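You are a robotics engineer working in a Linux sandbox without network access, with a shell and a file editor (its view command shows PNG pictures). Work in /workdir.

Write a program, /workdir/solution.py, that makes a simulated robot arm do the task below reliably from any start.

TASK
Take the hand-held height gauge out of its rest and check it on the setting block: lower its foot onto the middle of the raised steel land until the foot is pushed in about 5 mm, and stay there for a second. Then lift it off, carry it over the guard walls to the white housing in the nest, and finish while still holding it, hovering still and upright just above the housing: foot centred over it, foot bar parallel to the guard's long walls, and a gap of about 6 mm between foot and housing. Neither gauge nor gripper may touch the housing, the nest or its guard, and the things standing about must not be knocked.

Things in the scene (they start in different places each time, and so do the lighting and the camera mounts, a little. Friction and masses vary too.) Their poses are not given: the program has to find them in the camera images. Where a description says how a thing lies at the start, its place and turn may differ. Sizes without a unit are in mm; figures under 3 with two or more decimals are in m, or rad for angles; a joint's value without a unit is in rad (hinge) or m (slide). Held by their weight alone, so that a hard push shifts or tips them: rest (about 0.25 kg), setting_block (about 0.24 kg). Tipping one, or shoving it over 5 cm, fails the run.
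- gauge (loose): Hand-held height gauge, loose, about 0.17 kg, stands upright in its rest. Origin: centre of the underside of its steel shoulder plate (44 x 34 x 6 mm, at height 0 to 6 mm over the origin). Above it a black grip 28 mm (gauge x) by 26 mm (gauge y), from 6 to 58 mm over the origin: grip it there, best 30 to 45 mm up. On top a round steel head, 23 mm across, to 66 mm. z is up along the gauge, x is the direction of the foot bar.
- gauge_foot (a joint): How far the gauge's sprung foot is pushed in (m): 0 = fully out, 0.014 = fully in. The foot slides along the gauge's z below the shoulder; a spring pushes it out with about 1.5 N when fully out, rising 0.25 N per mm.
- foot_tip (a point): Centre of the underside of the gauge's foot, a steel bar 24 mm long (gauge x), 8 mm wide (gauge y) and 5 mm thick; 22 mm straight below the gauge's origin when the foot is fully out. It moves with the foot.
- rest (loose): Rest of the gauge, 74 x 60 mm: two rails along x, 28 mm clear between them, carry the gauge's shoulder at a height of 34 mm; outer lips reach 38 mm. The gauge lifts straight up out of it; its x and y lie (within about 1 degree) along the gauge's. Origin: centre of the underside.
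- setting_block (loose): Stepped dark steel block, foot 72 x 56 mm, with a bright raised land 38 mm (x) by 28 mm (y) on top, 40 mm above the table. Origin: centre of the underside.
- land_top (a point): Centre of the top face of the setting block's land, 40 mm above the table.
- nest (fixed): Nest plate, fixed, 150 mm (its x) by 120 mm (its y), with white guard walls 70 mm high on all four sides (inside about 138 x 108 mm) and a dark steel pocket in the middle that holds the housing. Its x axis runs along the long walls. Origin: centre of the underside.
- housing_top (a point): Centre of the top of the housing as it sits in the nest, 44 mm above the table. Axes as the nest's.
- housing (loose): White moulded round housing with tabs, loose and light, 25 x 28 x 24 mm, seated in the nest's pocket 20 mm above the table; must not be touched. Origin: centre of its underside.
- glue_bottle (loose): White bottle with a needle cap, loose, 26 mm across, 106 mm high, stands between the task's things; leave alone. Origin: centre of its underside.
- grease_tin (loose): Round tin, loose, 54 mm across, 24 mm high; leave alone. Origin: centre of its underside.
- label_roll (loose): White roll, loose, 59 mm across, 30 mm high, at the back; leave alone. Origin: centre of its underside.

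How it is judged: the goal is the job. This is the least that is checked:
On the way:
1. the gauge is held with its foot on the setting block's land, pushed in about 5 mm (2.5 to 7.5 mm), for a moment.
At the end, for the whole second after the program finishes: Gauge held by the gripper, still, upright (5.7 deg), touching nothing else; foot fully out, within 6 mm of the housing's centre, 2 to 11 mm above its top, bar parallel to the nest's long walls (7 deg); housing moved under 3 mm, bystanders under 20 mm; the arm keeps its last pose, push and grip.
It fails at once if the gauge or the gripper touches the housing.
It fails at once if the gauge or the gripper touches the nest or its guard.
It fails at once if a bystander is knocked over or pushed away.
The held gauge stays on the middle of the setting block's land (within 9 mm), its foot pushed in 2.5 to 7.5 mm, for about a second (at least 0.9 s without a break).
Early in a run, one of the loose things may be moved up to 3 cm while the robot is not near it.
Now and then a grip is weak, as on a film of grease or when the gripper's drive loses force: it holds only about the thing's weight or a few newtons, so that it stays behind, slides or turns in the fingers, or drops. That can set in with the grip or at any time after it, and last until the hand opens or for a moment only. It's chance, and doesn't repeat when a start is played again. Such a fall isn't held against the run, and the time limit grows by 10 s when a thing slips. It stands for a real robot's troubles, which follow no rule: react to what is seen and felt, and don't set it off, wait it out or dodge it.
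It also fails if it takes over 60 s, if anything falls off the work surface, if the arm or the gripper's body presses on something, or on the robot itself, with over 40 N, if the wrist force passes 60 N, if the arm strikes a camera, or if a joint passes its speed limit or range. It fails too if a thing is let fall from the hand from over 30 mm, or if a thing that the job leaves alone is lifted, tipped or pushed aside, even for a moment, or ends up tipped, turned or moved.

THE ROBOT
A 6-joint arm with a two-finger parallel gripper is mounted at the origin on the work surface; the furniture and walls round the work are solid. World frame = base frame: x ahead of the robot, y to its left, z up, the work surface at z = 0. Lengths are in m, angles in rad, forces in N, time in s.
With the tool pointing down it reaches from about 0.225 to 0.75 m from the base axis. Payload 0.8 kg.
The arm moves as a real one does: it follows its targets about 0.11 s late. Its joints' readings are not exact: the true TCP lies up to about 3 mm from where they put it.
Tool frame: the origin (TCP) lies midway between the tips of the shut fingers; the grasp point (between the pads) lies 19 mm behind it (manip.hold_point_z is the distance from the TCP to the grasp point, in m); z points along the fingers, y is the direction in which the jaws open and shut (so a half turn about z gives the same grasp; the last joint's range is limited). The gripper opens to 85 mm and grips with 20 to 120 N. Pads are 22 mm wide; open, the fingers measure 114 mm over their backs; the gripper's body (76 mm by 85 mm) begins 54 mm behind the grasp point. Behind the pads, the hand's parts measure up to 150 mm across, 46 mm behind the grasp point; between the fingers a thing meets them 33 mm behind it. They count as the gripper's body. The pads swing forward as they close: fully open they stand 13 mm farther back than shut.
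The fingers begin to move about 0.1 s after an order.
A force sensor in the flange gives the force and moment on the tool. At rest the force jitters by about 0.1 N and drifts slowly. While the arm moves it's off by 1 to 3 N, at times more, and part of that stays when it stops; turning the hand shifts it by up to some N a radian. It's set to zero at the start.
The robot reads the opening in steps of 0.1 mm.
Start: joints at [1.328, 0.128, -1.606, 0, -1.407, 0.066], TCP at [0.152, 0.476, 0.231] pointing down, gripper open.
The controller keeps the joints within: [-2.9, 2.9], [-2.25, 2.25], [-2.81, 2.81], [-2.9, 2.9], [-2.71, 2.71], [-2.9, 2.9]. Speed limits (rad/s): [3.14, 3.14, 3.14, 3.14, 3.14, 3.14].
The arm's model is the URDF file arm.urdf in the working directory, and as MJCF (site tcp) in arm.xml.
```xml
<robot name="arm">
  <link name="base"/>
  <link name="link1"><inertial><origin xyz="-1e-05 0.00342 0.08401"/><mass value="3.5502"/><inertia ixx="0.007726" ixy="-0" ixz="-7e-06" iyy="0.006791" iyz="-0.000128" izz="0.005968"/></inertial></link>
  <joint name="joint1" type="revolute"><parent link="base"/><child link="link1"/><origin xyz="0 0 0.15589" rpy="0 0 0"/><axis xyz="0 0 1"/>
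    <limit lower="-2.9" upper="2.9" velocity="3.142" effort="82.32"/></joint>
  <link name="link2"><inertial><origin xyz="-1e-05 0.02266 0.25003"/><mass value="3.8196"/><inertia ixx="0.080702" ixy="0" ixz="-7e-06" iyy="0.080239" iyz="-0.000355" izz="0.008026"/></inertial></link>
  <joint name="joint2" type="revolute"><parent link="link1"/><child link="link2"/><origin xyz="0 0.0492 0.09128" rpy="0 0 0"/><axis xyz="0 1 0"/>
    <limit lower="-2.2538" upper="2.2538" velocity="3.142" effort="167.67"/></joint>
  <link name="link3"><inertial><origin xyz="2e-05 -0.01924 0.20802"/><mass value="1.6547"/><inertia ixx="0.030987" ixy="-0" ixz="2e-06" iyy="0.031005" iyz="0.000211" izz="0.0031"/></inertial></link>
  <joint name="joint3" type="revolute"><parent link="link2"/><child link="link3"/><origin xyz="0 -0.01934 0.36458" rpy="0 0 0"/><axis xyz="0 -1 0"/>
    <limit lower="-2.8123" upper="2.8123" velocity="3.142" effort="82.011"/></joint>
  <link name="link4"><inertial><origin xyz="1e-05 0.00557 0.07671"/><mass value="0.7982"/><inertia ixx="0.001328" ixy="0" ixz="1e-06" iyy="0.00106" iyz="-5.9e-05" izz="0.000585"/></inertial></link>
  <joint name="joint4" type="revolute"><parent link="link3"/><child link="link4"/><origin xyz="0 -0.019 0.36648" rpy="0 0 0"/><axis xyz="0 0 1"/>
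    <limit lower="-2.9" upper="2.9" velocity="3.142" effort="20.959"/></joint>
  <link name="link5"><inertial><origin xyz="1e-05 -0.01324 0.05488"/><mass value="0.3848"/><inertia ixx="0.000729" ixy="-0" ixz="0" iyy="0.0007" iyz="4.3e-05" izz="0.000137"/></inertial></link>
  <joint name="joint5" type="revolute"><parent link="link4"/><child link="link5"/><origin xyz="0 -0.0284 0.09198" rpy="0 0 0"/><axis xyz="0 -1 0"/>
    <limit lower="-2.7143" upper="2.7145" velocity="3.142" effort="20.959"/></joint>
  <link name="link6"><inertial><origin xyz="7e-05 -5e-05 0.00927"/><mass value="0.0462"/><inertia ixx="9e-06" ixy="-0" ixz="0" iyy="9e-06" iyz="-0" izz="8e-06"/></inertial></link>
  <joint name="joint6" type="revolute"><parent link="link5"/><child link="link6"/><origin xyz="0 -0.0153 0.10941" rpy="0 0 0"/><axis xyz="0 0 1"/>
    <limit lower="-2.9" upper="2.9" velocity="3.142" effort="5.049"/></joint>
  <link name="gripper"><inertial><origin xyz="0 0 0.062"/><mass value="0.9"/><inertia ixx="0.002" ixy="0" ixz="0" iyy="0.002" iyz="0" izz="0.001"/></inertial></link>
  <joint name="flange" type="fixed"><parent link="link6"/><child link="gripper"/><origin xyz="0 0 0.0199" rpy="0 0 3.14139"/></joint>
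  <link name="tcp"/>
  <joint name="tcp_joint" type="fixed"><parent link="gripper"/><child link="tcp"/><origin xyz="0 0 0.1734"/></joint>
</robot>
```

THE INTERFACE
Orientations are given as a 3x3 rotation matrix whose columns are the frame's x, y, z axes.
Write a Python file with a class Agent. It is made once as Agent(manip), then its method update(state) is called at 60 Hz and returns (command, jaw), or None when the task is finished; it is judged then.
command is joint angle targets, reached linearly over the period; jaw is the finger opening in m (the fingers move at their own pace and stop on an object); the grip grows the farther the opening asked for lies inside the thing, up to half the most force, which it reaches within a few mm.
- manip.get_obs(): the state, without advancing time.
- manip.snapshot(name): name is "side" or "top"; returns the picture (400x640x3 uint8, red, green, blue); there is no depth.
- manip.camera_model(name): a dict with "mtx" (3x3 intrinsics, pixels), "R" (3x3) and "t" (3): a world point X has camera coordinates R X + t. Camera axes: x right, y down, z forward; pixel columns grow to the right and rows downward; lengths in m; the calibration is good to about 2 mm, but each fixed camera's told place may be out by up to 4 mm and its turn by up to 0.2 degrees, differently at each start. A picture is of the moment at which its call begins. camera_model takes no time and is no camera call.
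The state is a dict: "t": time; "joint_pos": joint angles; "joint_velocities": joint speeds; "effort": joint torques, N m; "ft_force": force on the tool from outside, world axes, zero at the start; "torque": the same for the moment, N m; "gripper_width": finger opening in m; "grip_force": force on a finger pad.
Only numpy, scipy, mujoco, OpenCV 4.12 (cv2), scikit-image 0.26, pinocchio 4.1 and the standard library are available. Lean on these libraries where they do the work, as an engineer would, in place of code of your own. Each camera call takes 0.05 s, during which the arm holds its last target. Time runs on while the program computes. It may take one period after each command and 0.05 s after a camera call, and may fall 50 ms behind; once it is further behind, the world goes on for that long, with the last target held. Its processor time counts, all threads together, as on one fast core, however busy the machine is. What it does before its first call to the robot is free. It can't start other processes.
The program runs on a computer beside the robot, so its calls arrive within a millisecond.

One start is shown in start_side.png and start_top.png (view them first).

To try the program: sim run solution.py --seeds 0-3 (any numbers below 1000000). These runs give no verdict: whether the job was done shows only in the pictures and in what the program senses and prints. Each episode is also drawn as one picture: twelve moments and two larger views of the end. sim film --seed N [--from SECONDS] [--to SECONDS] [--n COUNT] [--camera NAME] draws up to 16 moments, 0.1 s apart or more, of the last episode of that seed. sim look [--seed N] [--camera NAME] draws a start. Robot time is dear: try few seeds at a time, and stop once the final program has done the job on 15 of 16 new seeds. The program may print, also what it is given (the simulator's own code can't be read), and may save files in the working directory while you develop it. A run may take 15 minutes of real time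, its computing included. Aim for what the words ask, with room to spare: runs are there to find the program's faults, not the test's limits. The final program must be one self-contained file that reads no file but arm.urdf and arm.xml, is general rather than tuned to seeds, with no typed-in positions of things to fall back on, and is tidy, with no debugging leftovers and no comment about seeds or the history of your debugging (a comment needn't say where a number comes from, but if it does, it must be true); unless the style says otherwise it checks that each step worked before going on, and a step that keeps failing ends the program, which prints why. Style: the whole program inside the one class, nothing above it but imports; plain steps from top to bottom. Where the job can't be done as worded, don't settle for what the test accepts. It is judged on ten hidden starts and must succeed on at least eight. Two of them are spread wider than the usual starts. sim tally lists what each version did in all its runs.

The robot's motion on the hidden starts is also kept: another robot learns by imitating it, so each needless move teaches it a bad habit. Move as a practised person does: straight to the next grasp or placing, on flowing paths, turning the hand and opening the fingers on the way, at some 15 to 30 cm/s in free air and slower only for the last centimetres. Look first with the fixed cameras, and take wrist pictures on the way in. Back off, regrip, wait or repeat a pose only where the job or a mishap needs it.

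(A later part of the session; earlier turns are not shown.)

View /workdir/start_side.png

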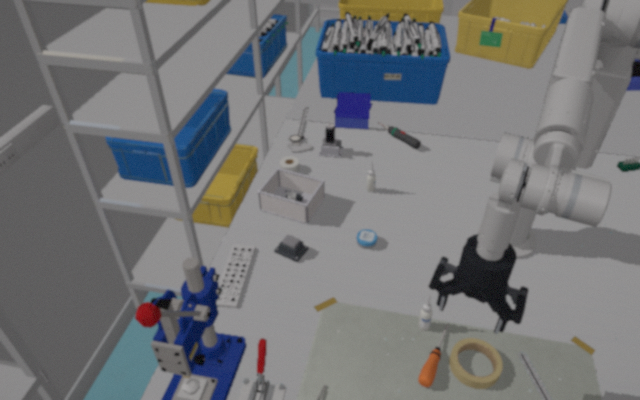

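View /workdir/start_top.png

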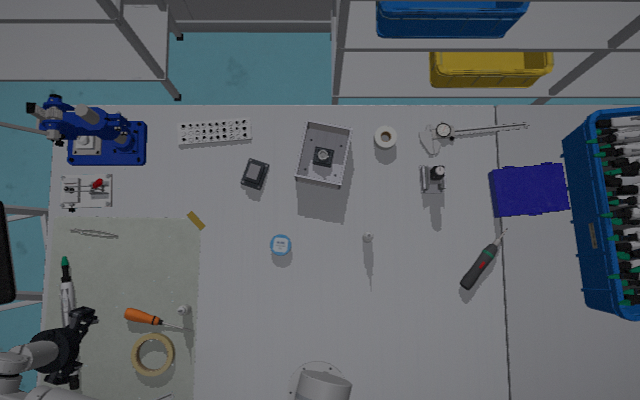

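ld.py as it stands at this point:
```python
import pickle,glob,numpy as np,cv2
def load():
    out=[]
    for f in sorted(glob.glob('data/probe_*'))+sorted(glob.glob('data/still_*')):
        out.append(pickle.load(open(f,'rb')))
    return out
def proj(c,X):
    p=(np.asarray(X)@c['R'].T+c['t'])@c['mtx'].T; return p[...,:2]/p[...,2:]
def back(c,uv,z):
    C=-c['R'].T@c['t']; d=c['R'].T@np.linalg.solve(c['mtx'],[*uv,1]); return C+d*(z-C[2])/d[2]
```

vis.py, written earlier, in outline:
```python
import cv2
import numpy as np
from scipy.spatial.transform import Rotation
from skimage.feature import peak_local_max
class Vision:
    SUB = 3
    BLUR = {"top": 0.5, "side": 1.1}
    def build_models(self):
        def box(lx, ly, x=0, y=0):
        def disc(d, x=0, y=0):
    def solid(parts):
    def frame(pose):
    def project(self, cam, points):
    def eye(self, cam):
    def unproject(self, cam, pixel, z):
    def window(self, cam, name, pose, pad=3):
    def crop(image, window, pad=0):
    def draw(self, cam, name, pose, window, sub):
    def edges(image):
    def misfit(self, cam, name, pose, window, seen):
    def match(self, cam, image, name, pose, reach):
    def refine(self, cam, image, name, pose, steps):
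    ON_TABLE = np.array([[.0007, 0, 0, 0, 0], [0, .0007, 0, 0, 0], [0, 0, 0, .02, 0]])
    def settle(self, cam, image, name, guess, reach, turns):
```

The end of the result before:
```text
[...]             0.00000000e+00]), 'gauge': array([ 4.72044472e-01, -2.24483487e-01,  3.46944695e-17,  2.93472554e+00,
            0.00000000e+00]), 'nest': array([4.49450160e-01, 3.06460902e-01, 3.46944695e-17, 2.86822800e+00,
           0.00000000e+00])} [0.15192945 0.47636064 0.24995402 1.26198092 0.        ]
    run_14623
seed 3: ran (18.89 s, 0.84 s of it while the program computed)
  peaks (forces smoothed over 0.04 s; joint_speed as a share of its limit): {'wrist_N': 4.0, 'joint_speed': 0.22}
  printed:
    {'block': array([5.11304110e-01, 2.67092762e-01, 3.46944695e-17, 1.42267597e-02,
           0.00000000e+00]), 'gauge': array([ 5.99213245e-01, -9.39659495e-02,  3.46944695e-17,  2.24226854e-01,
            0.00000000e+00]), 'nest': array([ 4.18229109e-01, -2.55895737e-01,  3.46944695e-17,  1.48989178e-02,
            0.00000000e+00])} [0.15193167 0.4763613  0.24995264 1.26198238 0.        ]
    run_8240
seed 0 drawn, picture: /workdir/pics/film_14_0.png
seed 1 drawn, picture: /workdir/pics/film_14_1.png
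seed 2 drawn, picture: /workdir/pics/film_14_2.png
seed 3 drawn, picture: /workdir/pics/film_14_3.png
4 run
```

```bash
cd /workdir; python3 -c "import matplotlib" ; cat > view.py <<'E'
import pickle,sys,cv2,numpy as np
from ld import proj
runs=[pickle.load(open(f'data/run_{n}.pkl','rb')) for n in sys.argv[1:]]
for cam,r0 in (('side',40),('top',60)):
    rows=[]
    for r in runs:
        t=[]
        for tag,n,im,o,(p,R) in r['pics']:
            if n!=cam: continue
            u,v=proj(r['cams'][n],p).astype(int)
            c=cv2.getRectSubPix(im,(2*r0,2*r0),(float(u),float(v)))[...,::-1]
            c=cv2.resize(cv2.convertScaleAbs(c,alpha=1.4),(240,240),interpolation=cv2.INTER_CUBIC); cv2.putText(c,tag,(3,14),0,.5,(0,0,255)); t.append(c)
        rows.append(np.hstack(t[:8]))
    cv2.imwrite(f'z_{cam}.png',np.vstack(rows))
E
python3 view.py 11459 2280 14623 8240
```

View /workdir/z_side.png

View /workdir/z_top.png

View /workdir/pics/film_14_2.png

```text
Traceback (most recent call last):
  File "<string>", line 1, in <module>
    import matplotlib
ModuleNotFoundError: No module named 'matplotlib'
```

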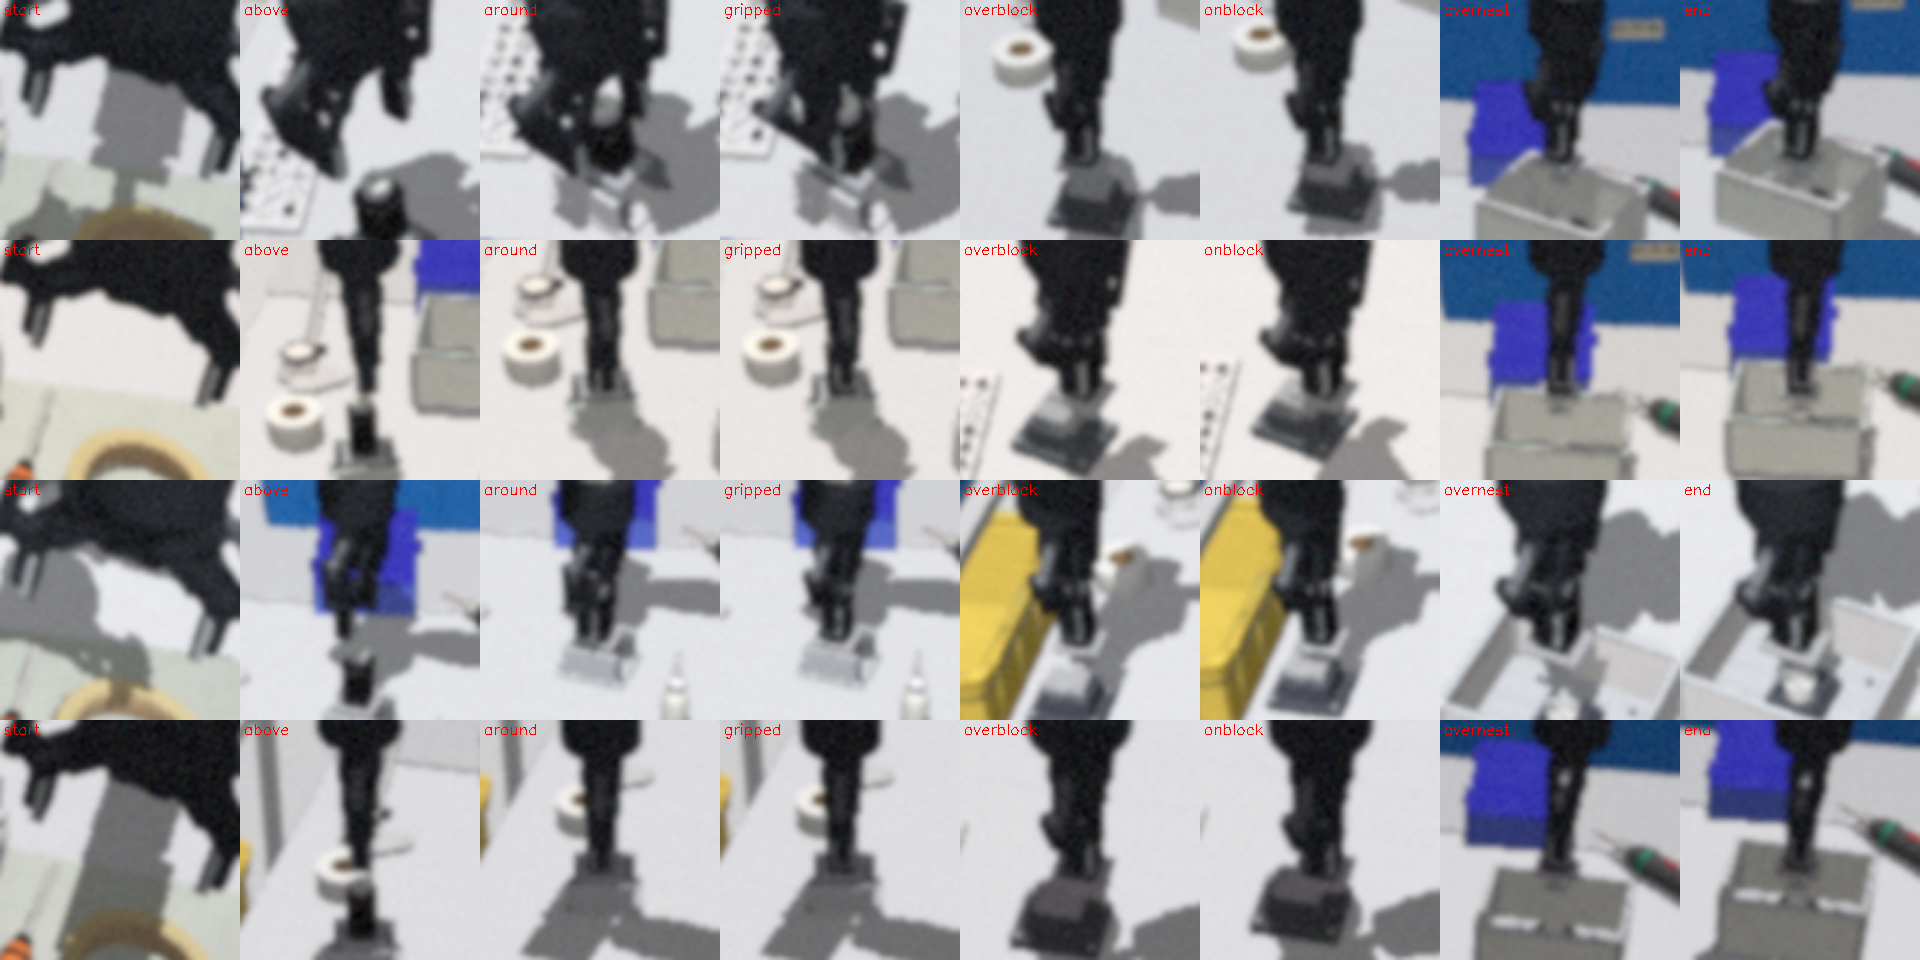

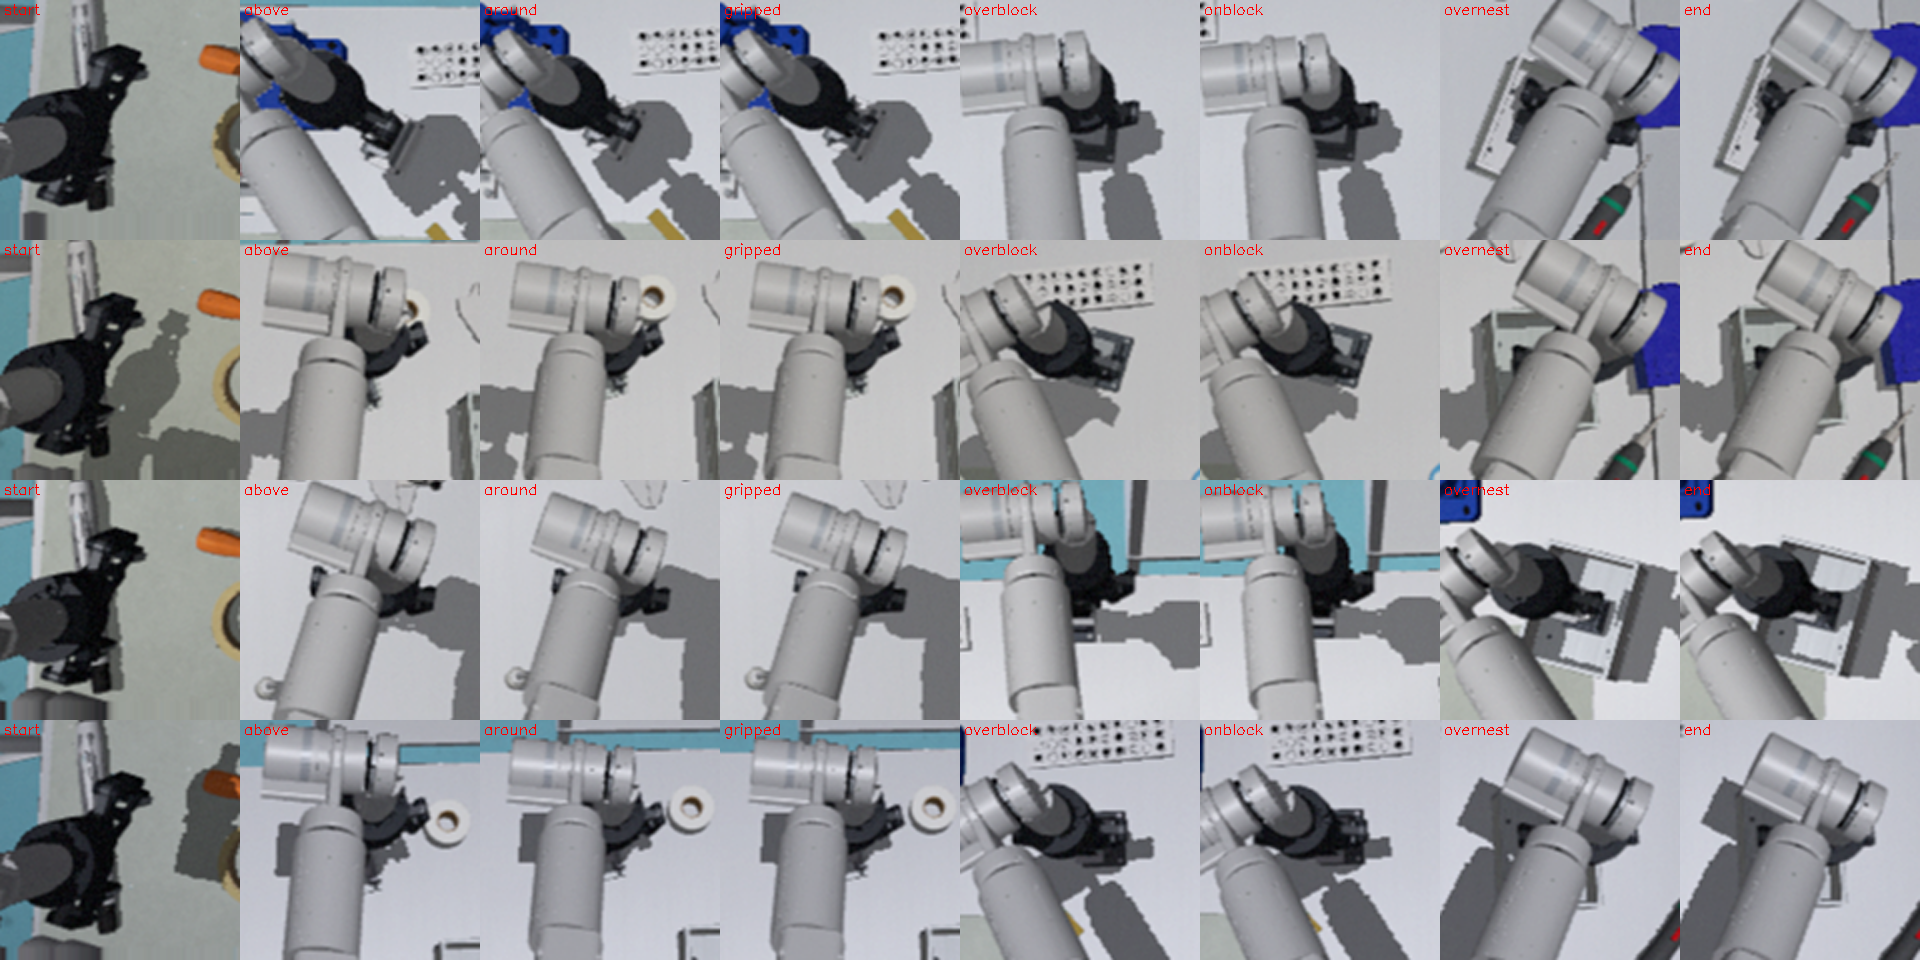

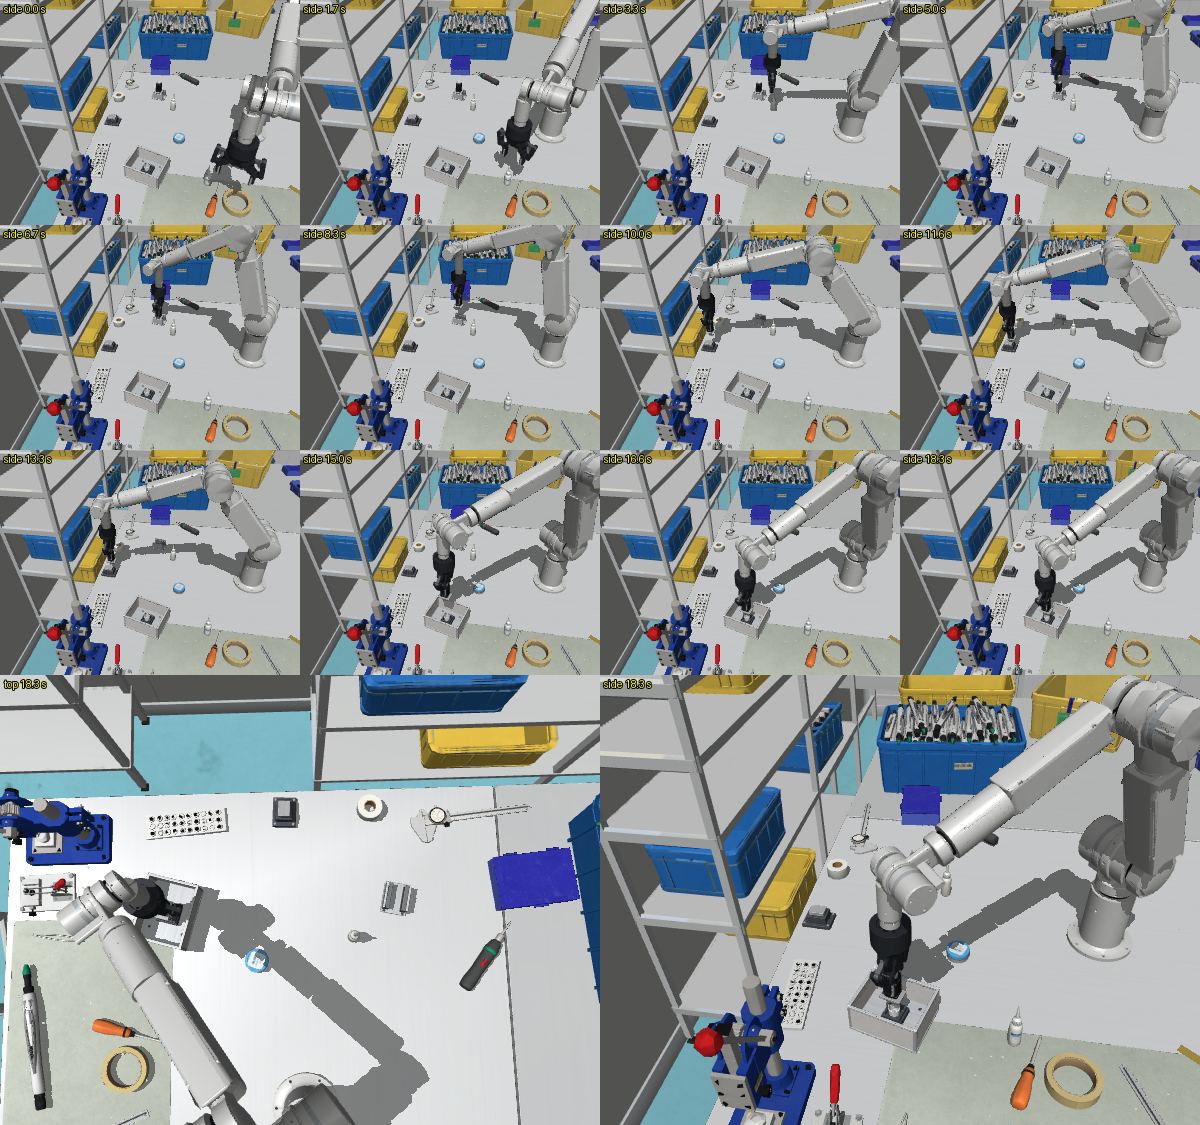

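```bash
cd /workdir; cat > plot.py <<'E'
import numpy as np,cv2
def panel(t,ys,title,w=900,h=230,lim=None):
    im=np.full((h,w,3),255,np.uint8); ys=np.array(ys); lo,hi=lim or (ys.min(),ys.max()); hi=max(hi,lo+1e-6)
    X=lambda t_:(50+(t_-t[0])/(t[-1]-t[0])*(w-60)); Y=lambda y:h-20-(y-lo)/(hi-lo)*(h-40)
    for v in np.linspace(lo,hi,7): cv2.line(im,(50,int(Y(v))),(w,int(Y(v))),(225,)*3); cv2.putText(im,f'{v:.3g}',(0,int(Y(v))+4),0,.4,(0,0,0))
    st=1 if t[-1]-t[0]>4 else .2
    for v in np.arange(np.ceil(t[0]/st)*st,t[-1],st): cv2.line(im,(int(X(v)),0),(int(X(v)),h-15),(225,)*3); cv2.putText(im,f'{v:.3g}',(int(X(v))-5,h-4),0,.4,(0,0,0))
    for y,c in zip(ys,[(0,0,255),(0,160,0),(255,0,0),(0,0,0),(200,0,200)]): cv2.polylines(im,[np.c_[X(t),Y(y)].astype(np.int32)],False,c)
    cv2.putText(im,title,(60,14),0,.5,(0,0,0)); return im
E
cat > a1.py <<'E'
from vis import *; from plot import *; import pickle
V=Vision(); V.build_models(); rows=[]
np.set_printoptions(suppress=True,linewidth=200,precision=1)
for n in (11459,2280,14623,8240):
    r=pickle.load(open(f'data/run_{n}.pkl','rb')); V.cams=r['cams']; L=r['log']; A=lambda k:np.array([l[k] for l in L])
    for name in ('block','gauge'):
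      for tag,c,im,o,_ in r['pics']:
        if tag in(('start','above','end') if name=='block' else ('start','above')):
            p,q=V.settle(c,np.float32(im).mean(2),name,r['ev']['f'][name],14,np.radians([-15,-7,0,7,15])); print(n,name,tag,c,round(o['t'],1),(p-r['ev']['f'][name])[[0,1,3]]*[1e3,1e3,57.3],round(q,2))
    t=A('t'); rows.append(np.hstack([panel(t,A('ft_force').T,'F',lim=(-3,3)),panel(t,(A('p')-A('pose')[:,:3]).T*1e3,'err',lim=(-1.5,1.5))]))
cv2.imwrite('m0.png',np.vstack(rows))
rows=[]
for n in (11459,2280,14623,8240):
    r=pickle.load(open(f'data/run_{n}.pkl','rb')); L=r['log'][r['ev']['close']:r['ev']['lift']]; A=lambda k:np.array([l[k] for l in L]); t=A('t')
    a=panel(t,[*(A('ft_force')-A('ft_force')[:10].mean(0)).T,A('grip_force')/3],'F close, grip/3',w=620,lim=(-3,3)); b=panel(t,[A('gripper_width')*1e3,A('jaw')*1e3,A('grip_force')],'width',w=620)
    L=r['log'][r['ev']['touch']:r['ev']['leave']]; t=A('t')
    rows.append(np.hstack([a,b,panel(t,[A('ft_force')[:,2]-A('ft_force')[:5,2].mean(),(A('p')[:,2]-.102)*300],'touch',w=620,lim=(-2,4))]))
cv2.imwrite('m1.png',np.vstack(rows))
E
python3 a1.py
```

View /workdir/m0.png

View /workdir/m1.png

```text
11459 block start side 0.0 [-7.   7.2  0. ] 0.87
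11459 block start top 0.1 [-0.  0.  0.] 0.83
11459 block above side 2.9 [-7.1  7.3  0.7] 0.87
11459 block above top 3.0 [-0. -0.  0.] 0.83
11459 block end side 16.4 [-4.3 -9.6  0. ] 0.88
11459 block end top 16.5 [  2.8 -16.9  -0.1] 0.83
11459 gauge start side 0.0 [-6.2  6.1  2. ] 0.72
11459 gauge start top 0.1 [ 0. -0.  0.] 0.63
11459 gauge above side 2.9 [-6.7  5.8  2.7] 0.46
11459 gauge above top 3.0 [ 0.9 -0.3  1. ] 0.24
2280 block start side 0.0 [ 2.8 -4.4  0.4] 0.88
2280 block start top 0.1 [ 0. -0.  0.] 0.85
2280 block above side 4.1 [ 25.5 -16.3   0. ] 0.88
2280 block above top 4.2 [ 23.1 -10.1   0.2] 0.86
2280 block end side 17.3 [ 25.5 -16.1  -0.2] 0.88
2280 block end top 17.4 [ 23.1 -10.2   0.2] 0.86
2280 gauge start side 0.0 [ 1.7 -5.6 -5.5] 0.8
2280 gauge start top 0.1 [-0. -0. -0.] 0.64
2280 gauge above side 4.1 [ 1.9 -6.1 -5.4] 0.61
2280 gauge above top 4.2 [ 15.  -27.9  -7.1] 0.24
14623 block start side 0.0 [0.2 9.1 0.2] 0.76
14623 block start top 0.1 [ 0.  -0.  -0.1] 0.75
14623 block above side 4.6 [13.5 18.6  0.3] 0.63
14623 block above top 4.7 [14.8 10.2  0.2] 0.77
14623 block end side 16.9 [13.5 18.6  0.4] 0.63
14623 block end top 16.9 [14.8 10.2  0.1] 0.77
14623 gauge start side 0.0 [ 1.8 11.6  5.7] 0.9
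14623 gauge start top 0.1 [-0.   0.1 -0.1] 0.72
14623 gauge above side 4.6 [ 1.2 10.9  2. ] 0.66
14623 gauge above top 4.7 [32.8 30.9 14.9] 0.23
8240 block start side 0.0 [ 0.7 -0.7  0.3] 0.89
8240 block start top 0.1 [-0.   0.1  0. ] 0.85
8240 block above side 4.4 [21.5 -9.   0.5] 0.89
8240 block above top 4.5 [20.7 -8.5  0.4] 0.84
8240 block end side 17.5 [21.5 -9.1  0.4] 0.89
8240 block end top 17.5 [20.7 -8.5  0. ] 0.84
8240 gauge start side 0.0 [ 1.1 -3.8  0.7] 0.7
8240 gauge start top 0.1 [ 0. -0.  0.] 0.78
8240 gauge above side 4.4 [ 1.  -3.3  0.4] 0.47
8240 gauge above top 4.5 [ 30.6 -35.9  -1.9] 0.16
```

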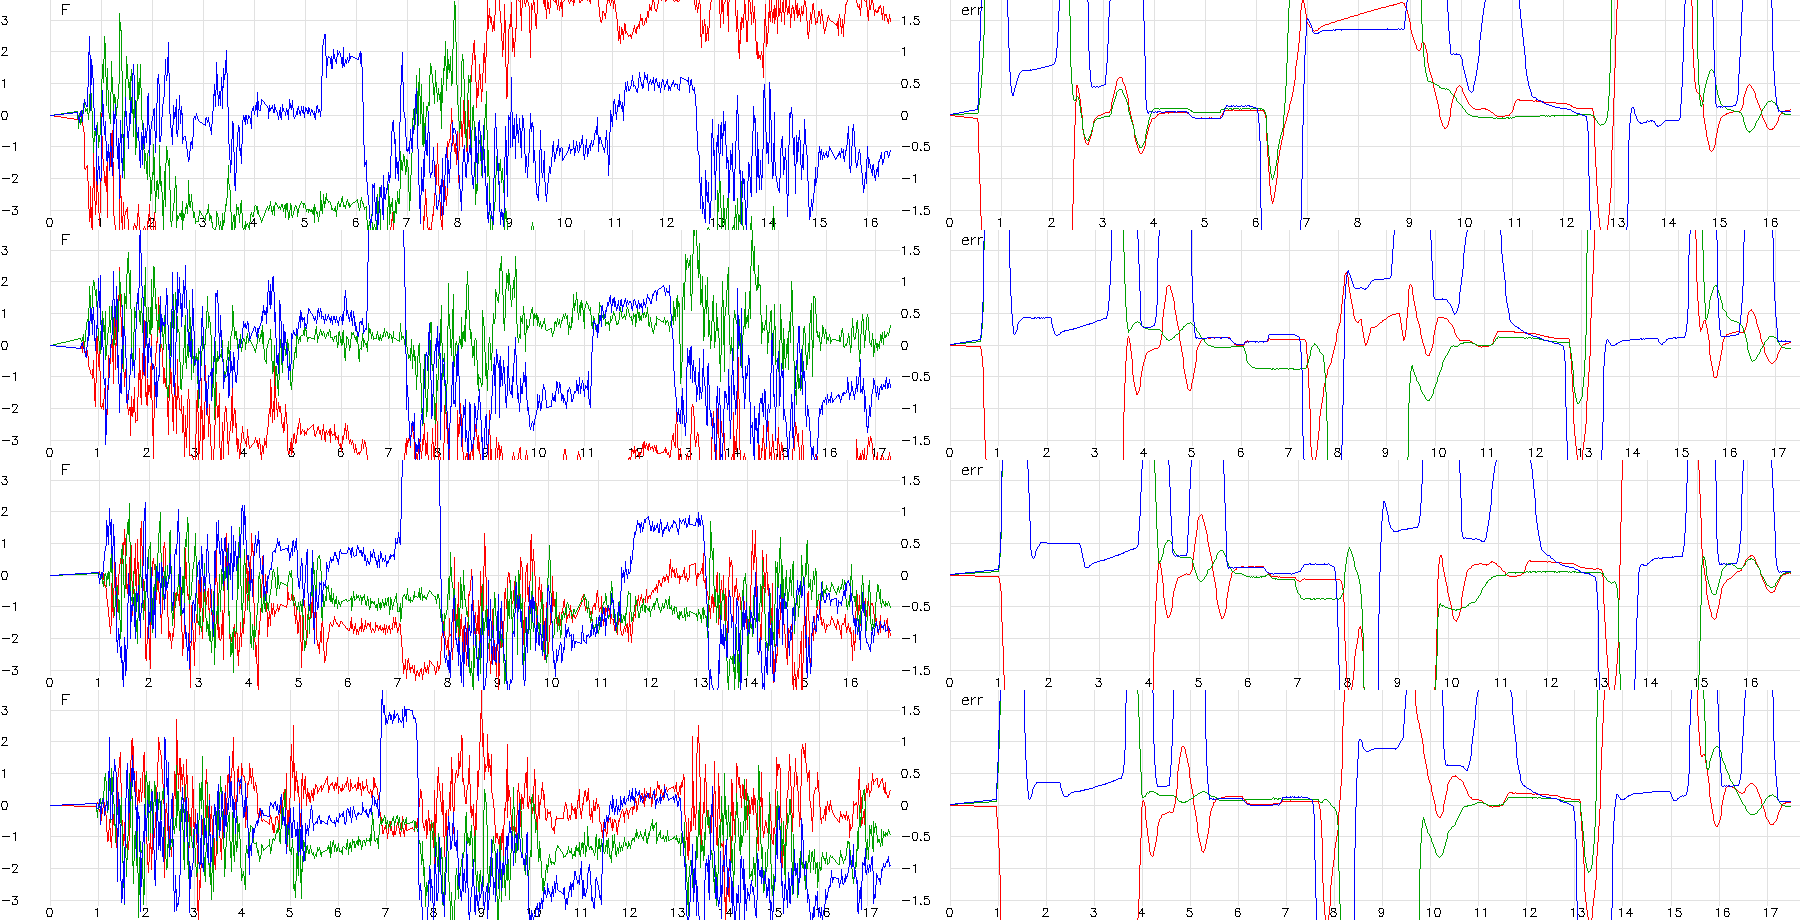

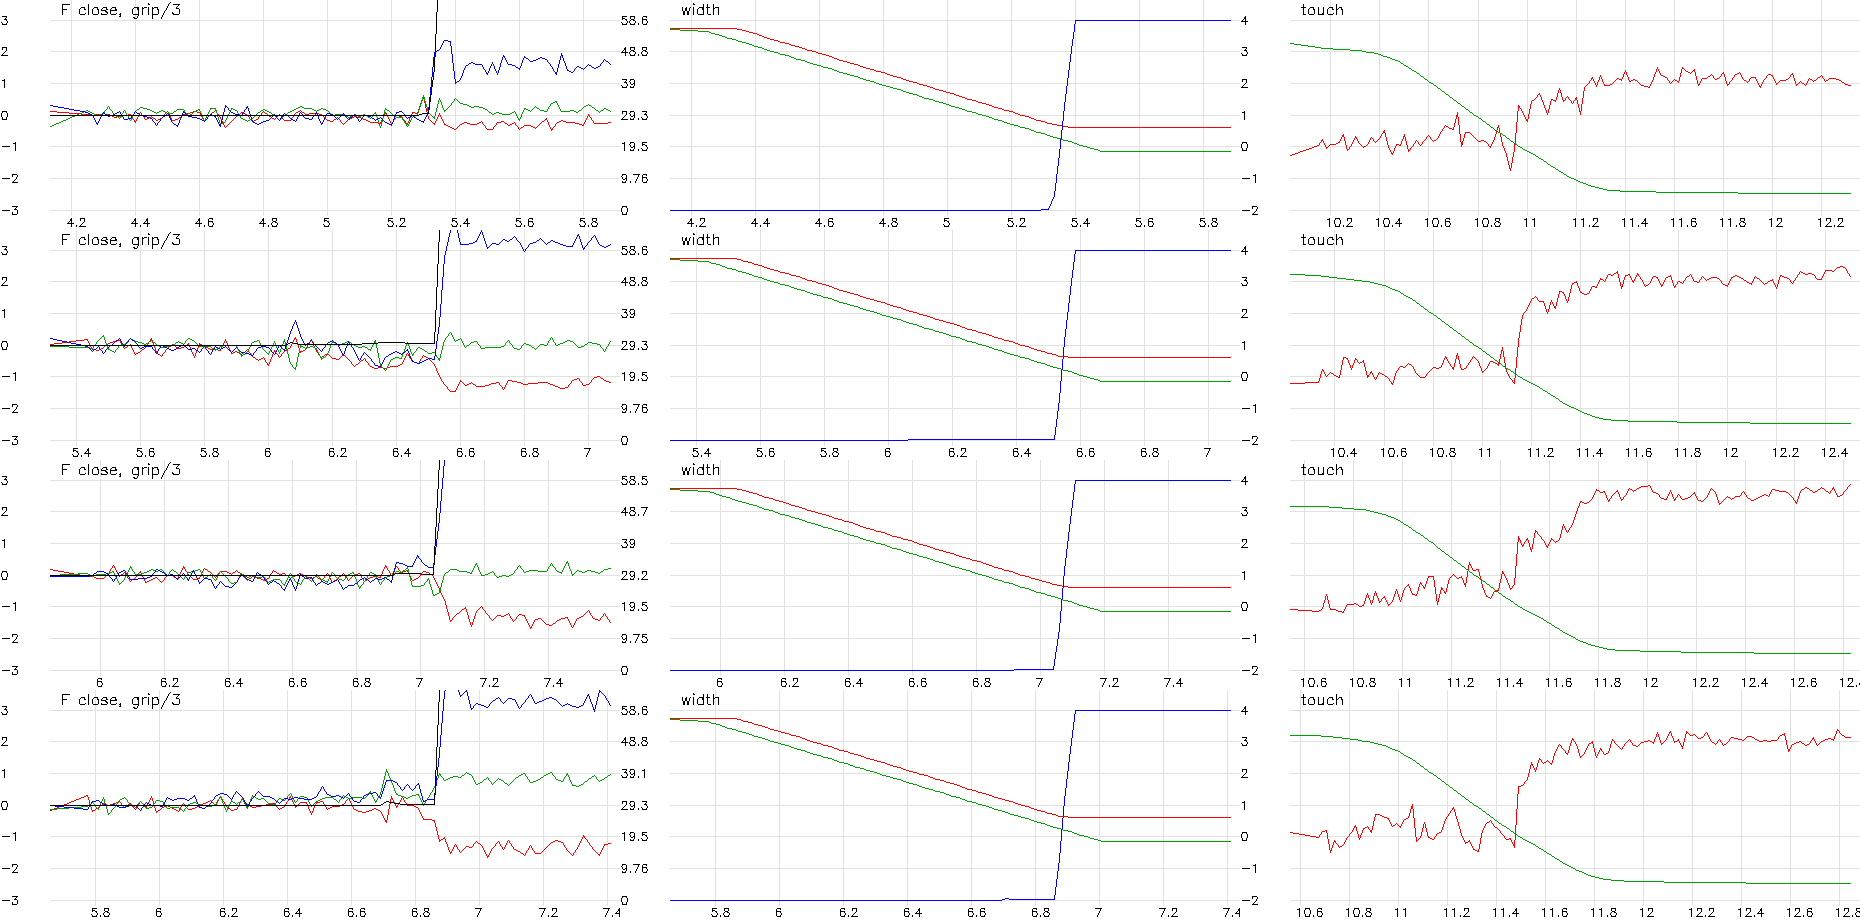

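```bash
cd /workdir; cat > a2.py <<'E'
from plot import *; import pickle
np.set_printoptions(suppress=True,linewidth=200,precision=3)
rows=[]
for n in (11459,2280,14623,8240):
    r=pickle.load(open(f'data/run_{n}.pkl','rb')); L=r['log'][r['ev']['close']:r['ev']['lift']]; A=lambda k:np.array([l[k] for l in L]); t=A('t')
    yaw=L[0]['pose'][3]; u=np.array([np.cos(yaw),np.sin(yaw),0]); v=np.array([-np.sin(yaw),np.cos(yaw),0])
    F=A('ft_force')-A('ft_force')[:20].mean(0); T=A('torque')-A('torque')[:20].mean(0)
    rows.append(np.hstack([panel(t,[F@v,A('grip_force')],'Fv, grip',w=620,lim=(-1.5,1.5)),panel(t,[T@u,T@v,T[:,2]],'T',w=620,lim=(-.15,.15)),panel(t,[(A('p')-A('p')[20])@v*1e3],'dp',w=620,lim=(-.3,.3))]))
    i=np.argmax(A('grip_force')>0.01); print(n,A('gripper_width')[i-1:i+3],A('grip_force')[i-2:i+32],A('gripper_width')[-1]*1e3,(T@u)[i:i+6])
cv2.imwrite('m1.png',np.vstack(rows))
E
python3 a2.py
```

View /workdir/m1.png

```text
11459 [0.028 0.027 0.027 0.026] [ 0.     0.     0.124  0.182  4.375 17.434 31.872 46.921 58.562 58.535 58.524 58.524 58.524 58.523 58.525 58.523 58.524 58.525 58.523 58.524 58.524 58.525 58.523 58.523 58.525 58.523 58.523 58.524
 58.524 58.523 58.524 58.524 58.524 58.524] 25.344 [-0.082 -0.058  0.023  0.033  0.061  0.078]
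2280 [0.04  0.04  0.039 0.039] [ 0.     0.     0.232  0.157  0.091  0.071  0.058  0.053  0.057  0.066  0.066  0.065  0.067  0.064  0.053  0.046  0.12   0.176  0.125  0.21   0.238  0.255  0.194  0.211  0.154  0.132  0.157  0.128
  0.125  0.108 12.733 30.3   46.022 58.569] 25.344 [-0.102 -0.085 -0.034 -0.036 -0.033 -0.032]
14623 [0.03  0.03  0.029 0.029] [ 0.     0.     0.155  0.149  0.128  0.128  0.118  0.093  0.074  0.075 12.898 30.604 46.482 58.476 58.459 58.481 58.485 58.487 58.487 58.488 58.488 58.488 58.488 58.488 58.489 58.488 58.488 58.489
 58.488 58.489 58.488 58.489 58.489 58.489] 25.344 [-0.036 -0.041 -0.037 -0.043 -0.046 -0.043]
8240 [0.031 0.031 0.03  0.03 ] [ 0.     0.     0.331  0.222  0.136  0.012  0.037  0.073  0.041  0.02   0.032  0.055 12.867 30.619 46.435 58.549 58.534 58.576 58.575 58.575 58.575 58.576 58.575 58.576 58.575 58.575 58.576 58.575
 58.576 58.575 58.575 58.576 58.576 58.576] 25.344 [ 0.139  0.063  0.036 -0.03  -0.016  0.005]
```

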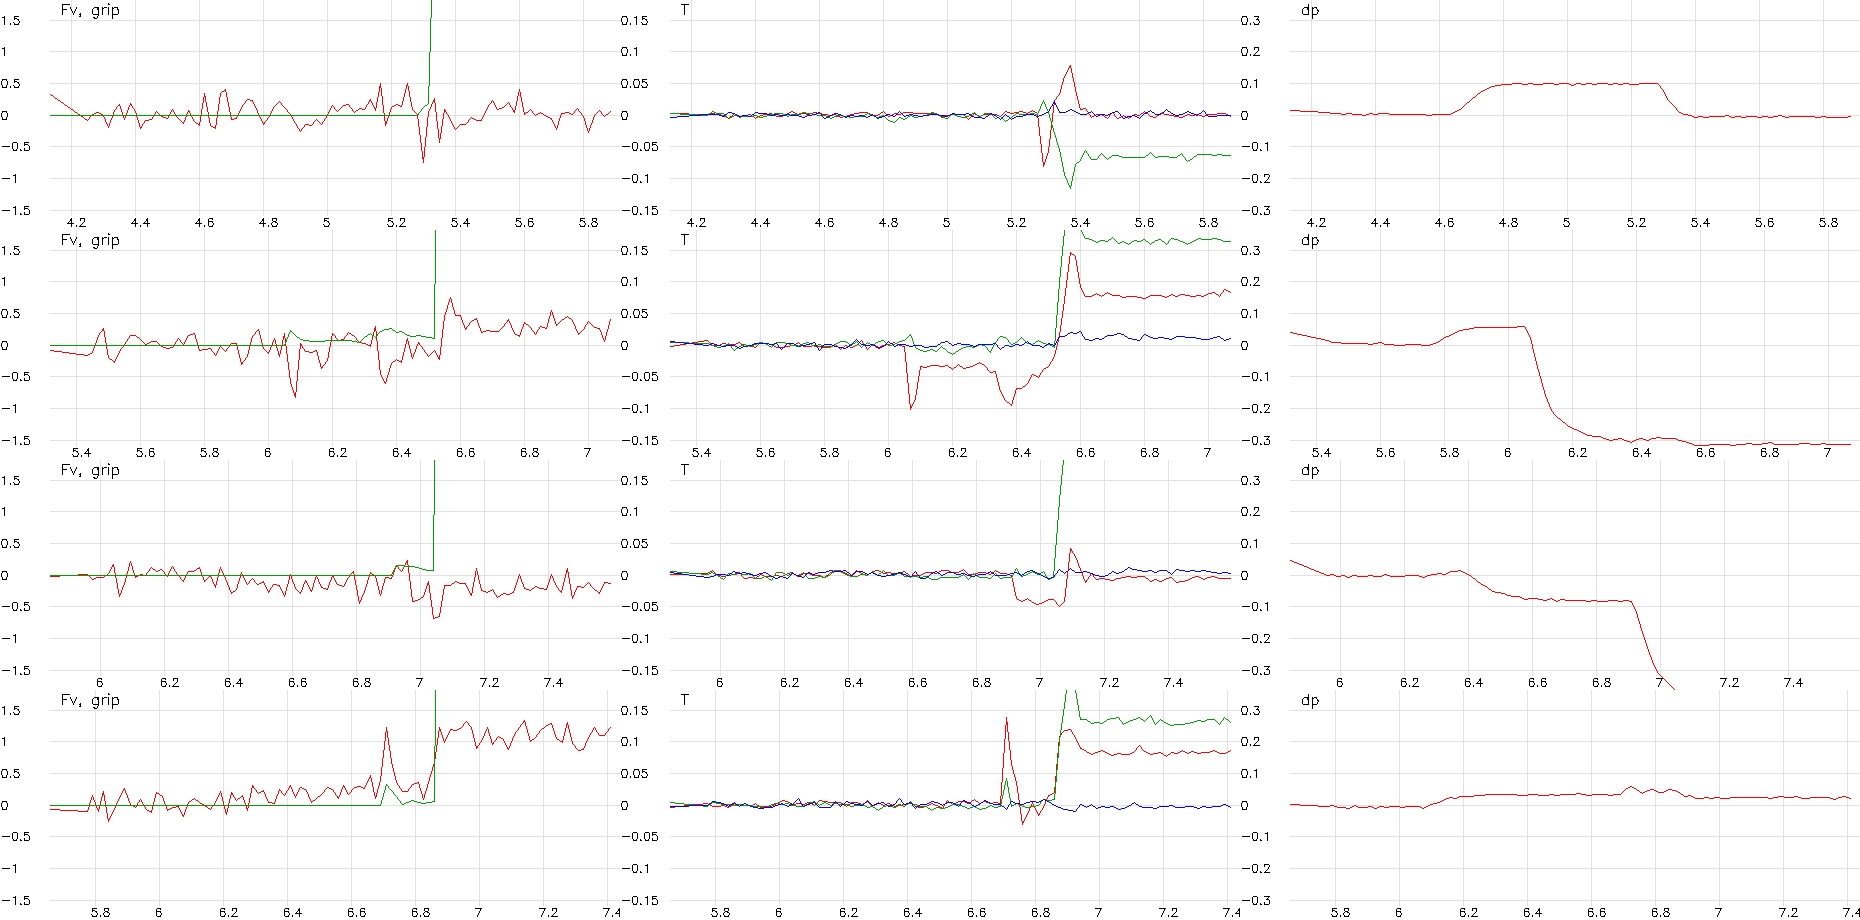

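```bash
cd /workdir; cat > a3.py <<'E'
from plot import *; import pickle
rows=[]
for n in (11459,2280,14623,8240):
    r=pickle.load(open(f'data/run_{n}.pkl','rb')); L=r['log']; A=lambda k:np.array([l[k] for l in L]); t=A('t')
    yaw=A('pose')[:,3]; u=np.c_[np.cos(yaw),np.sin(yaw),0*yaw]; v=np.c_[-np.sin(yaw),np.cos(yaw),0*yaw]; T=A('torque')
    rows.append(panel(t,[(T*u).sum(1),(T*v).sum(1),T[:,2]],'T',w=1800,lim=(-.1,.1)))
cv2.imwrite('m1.png',np.vstack(rows))
E
python3 a3.py
```

View /workdir/m1.png

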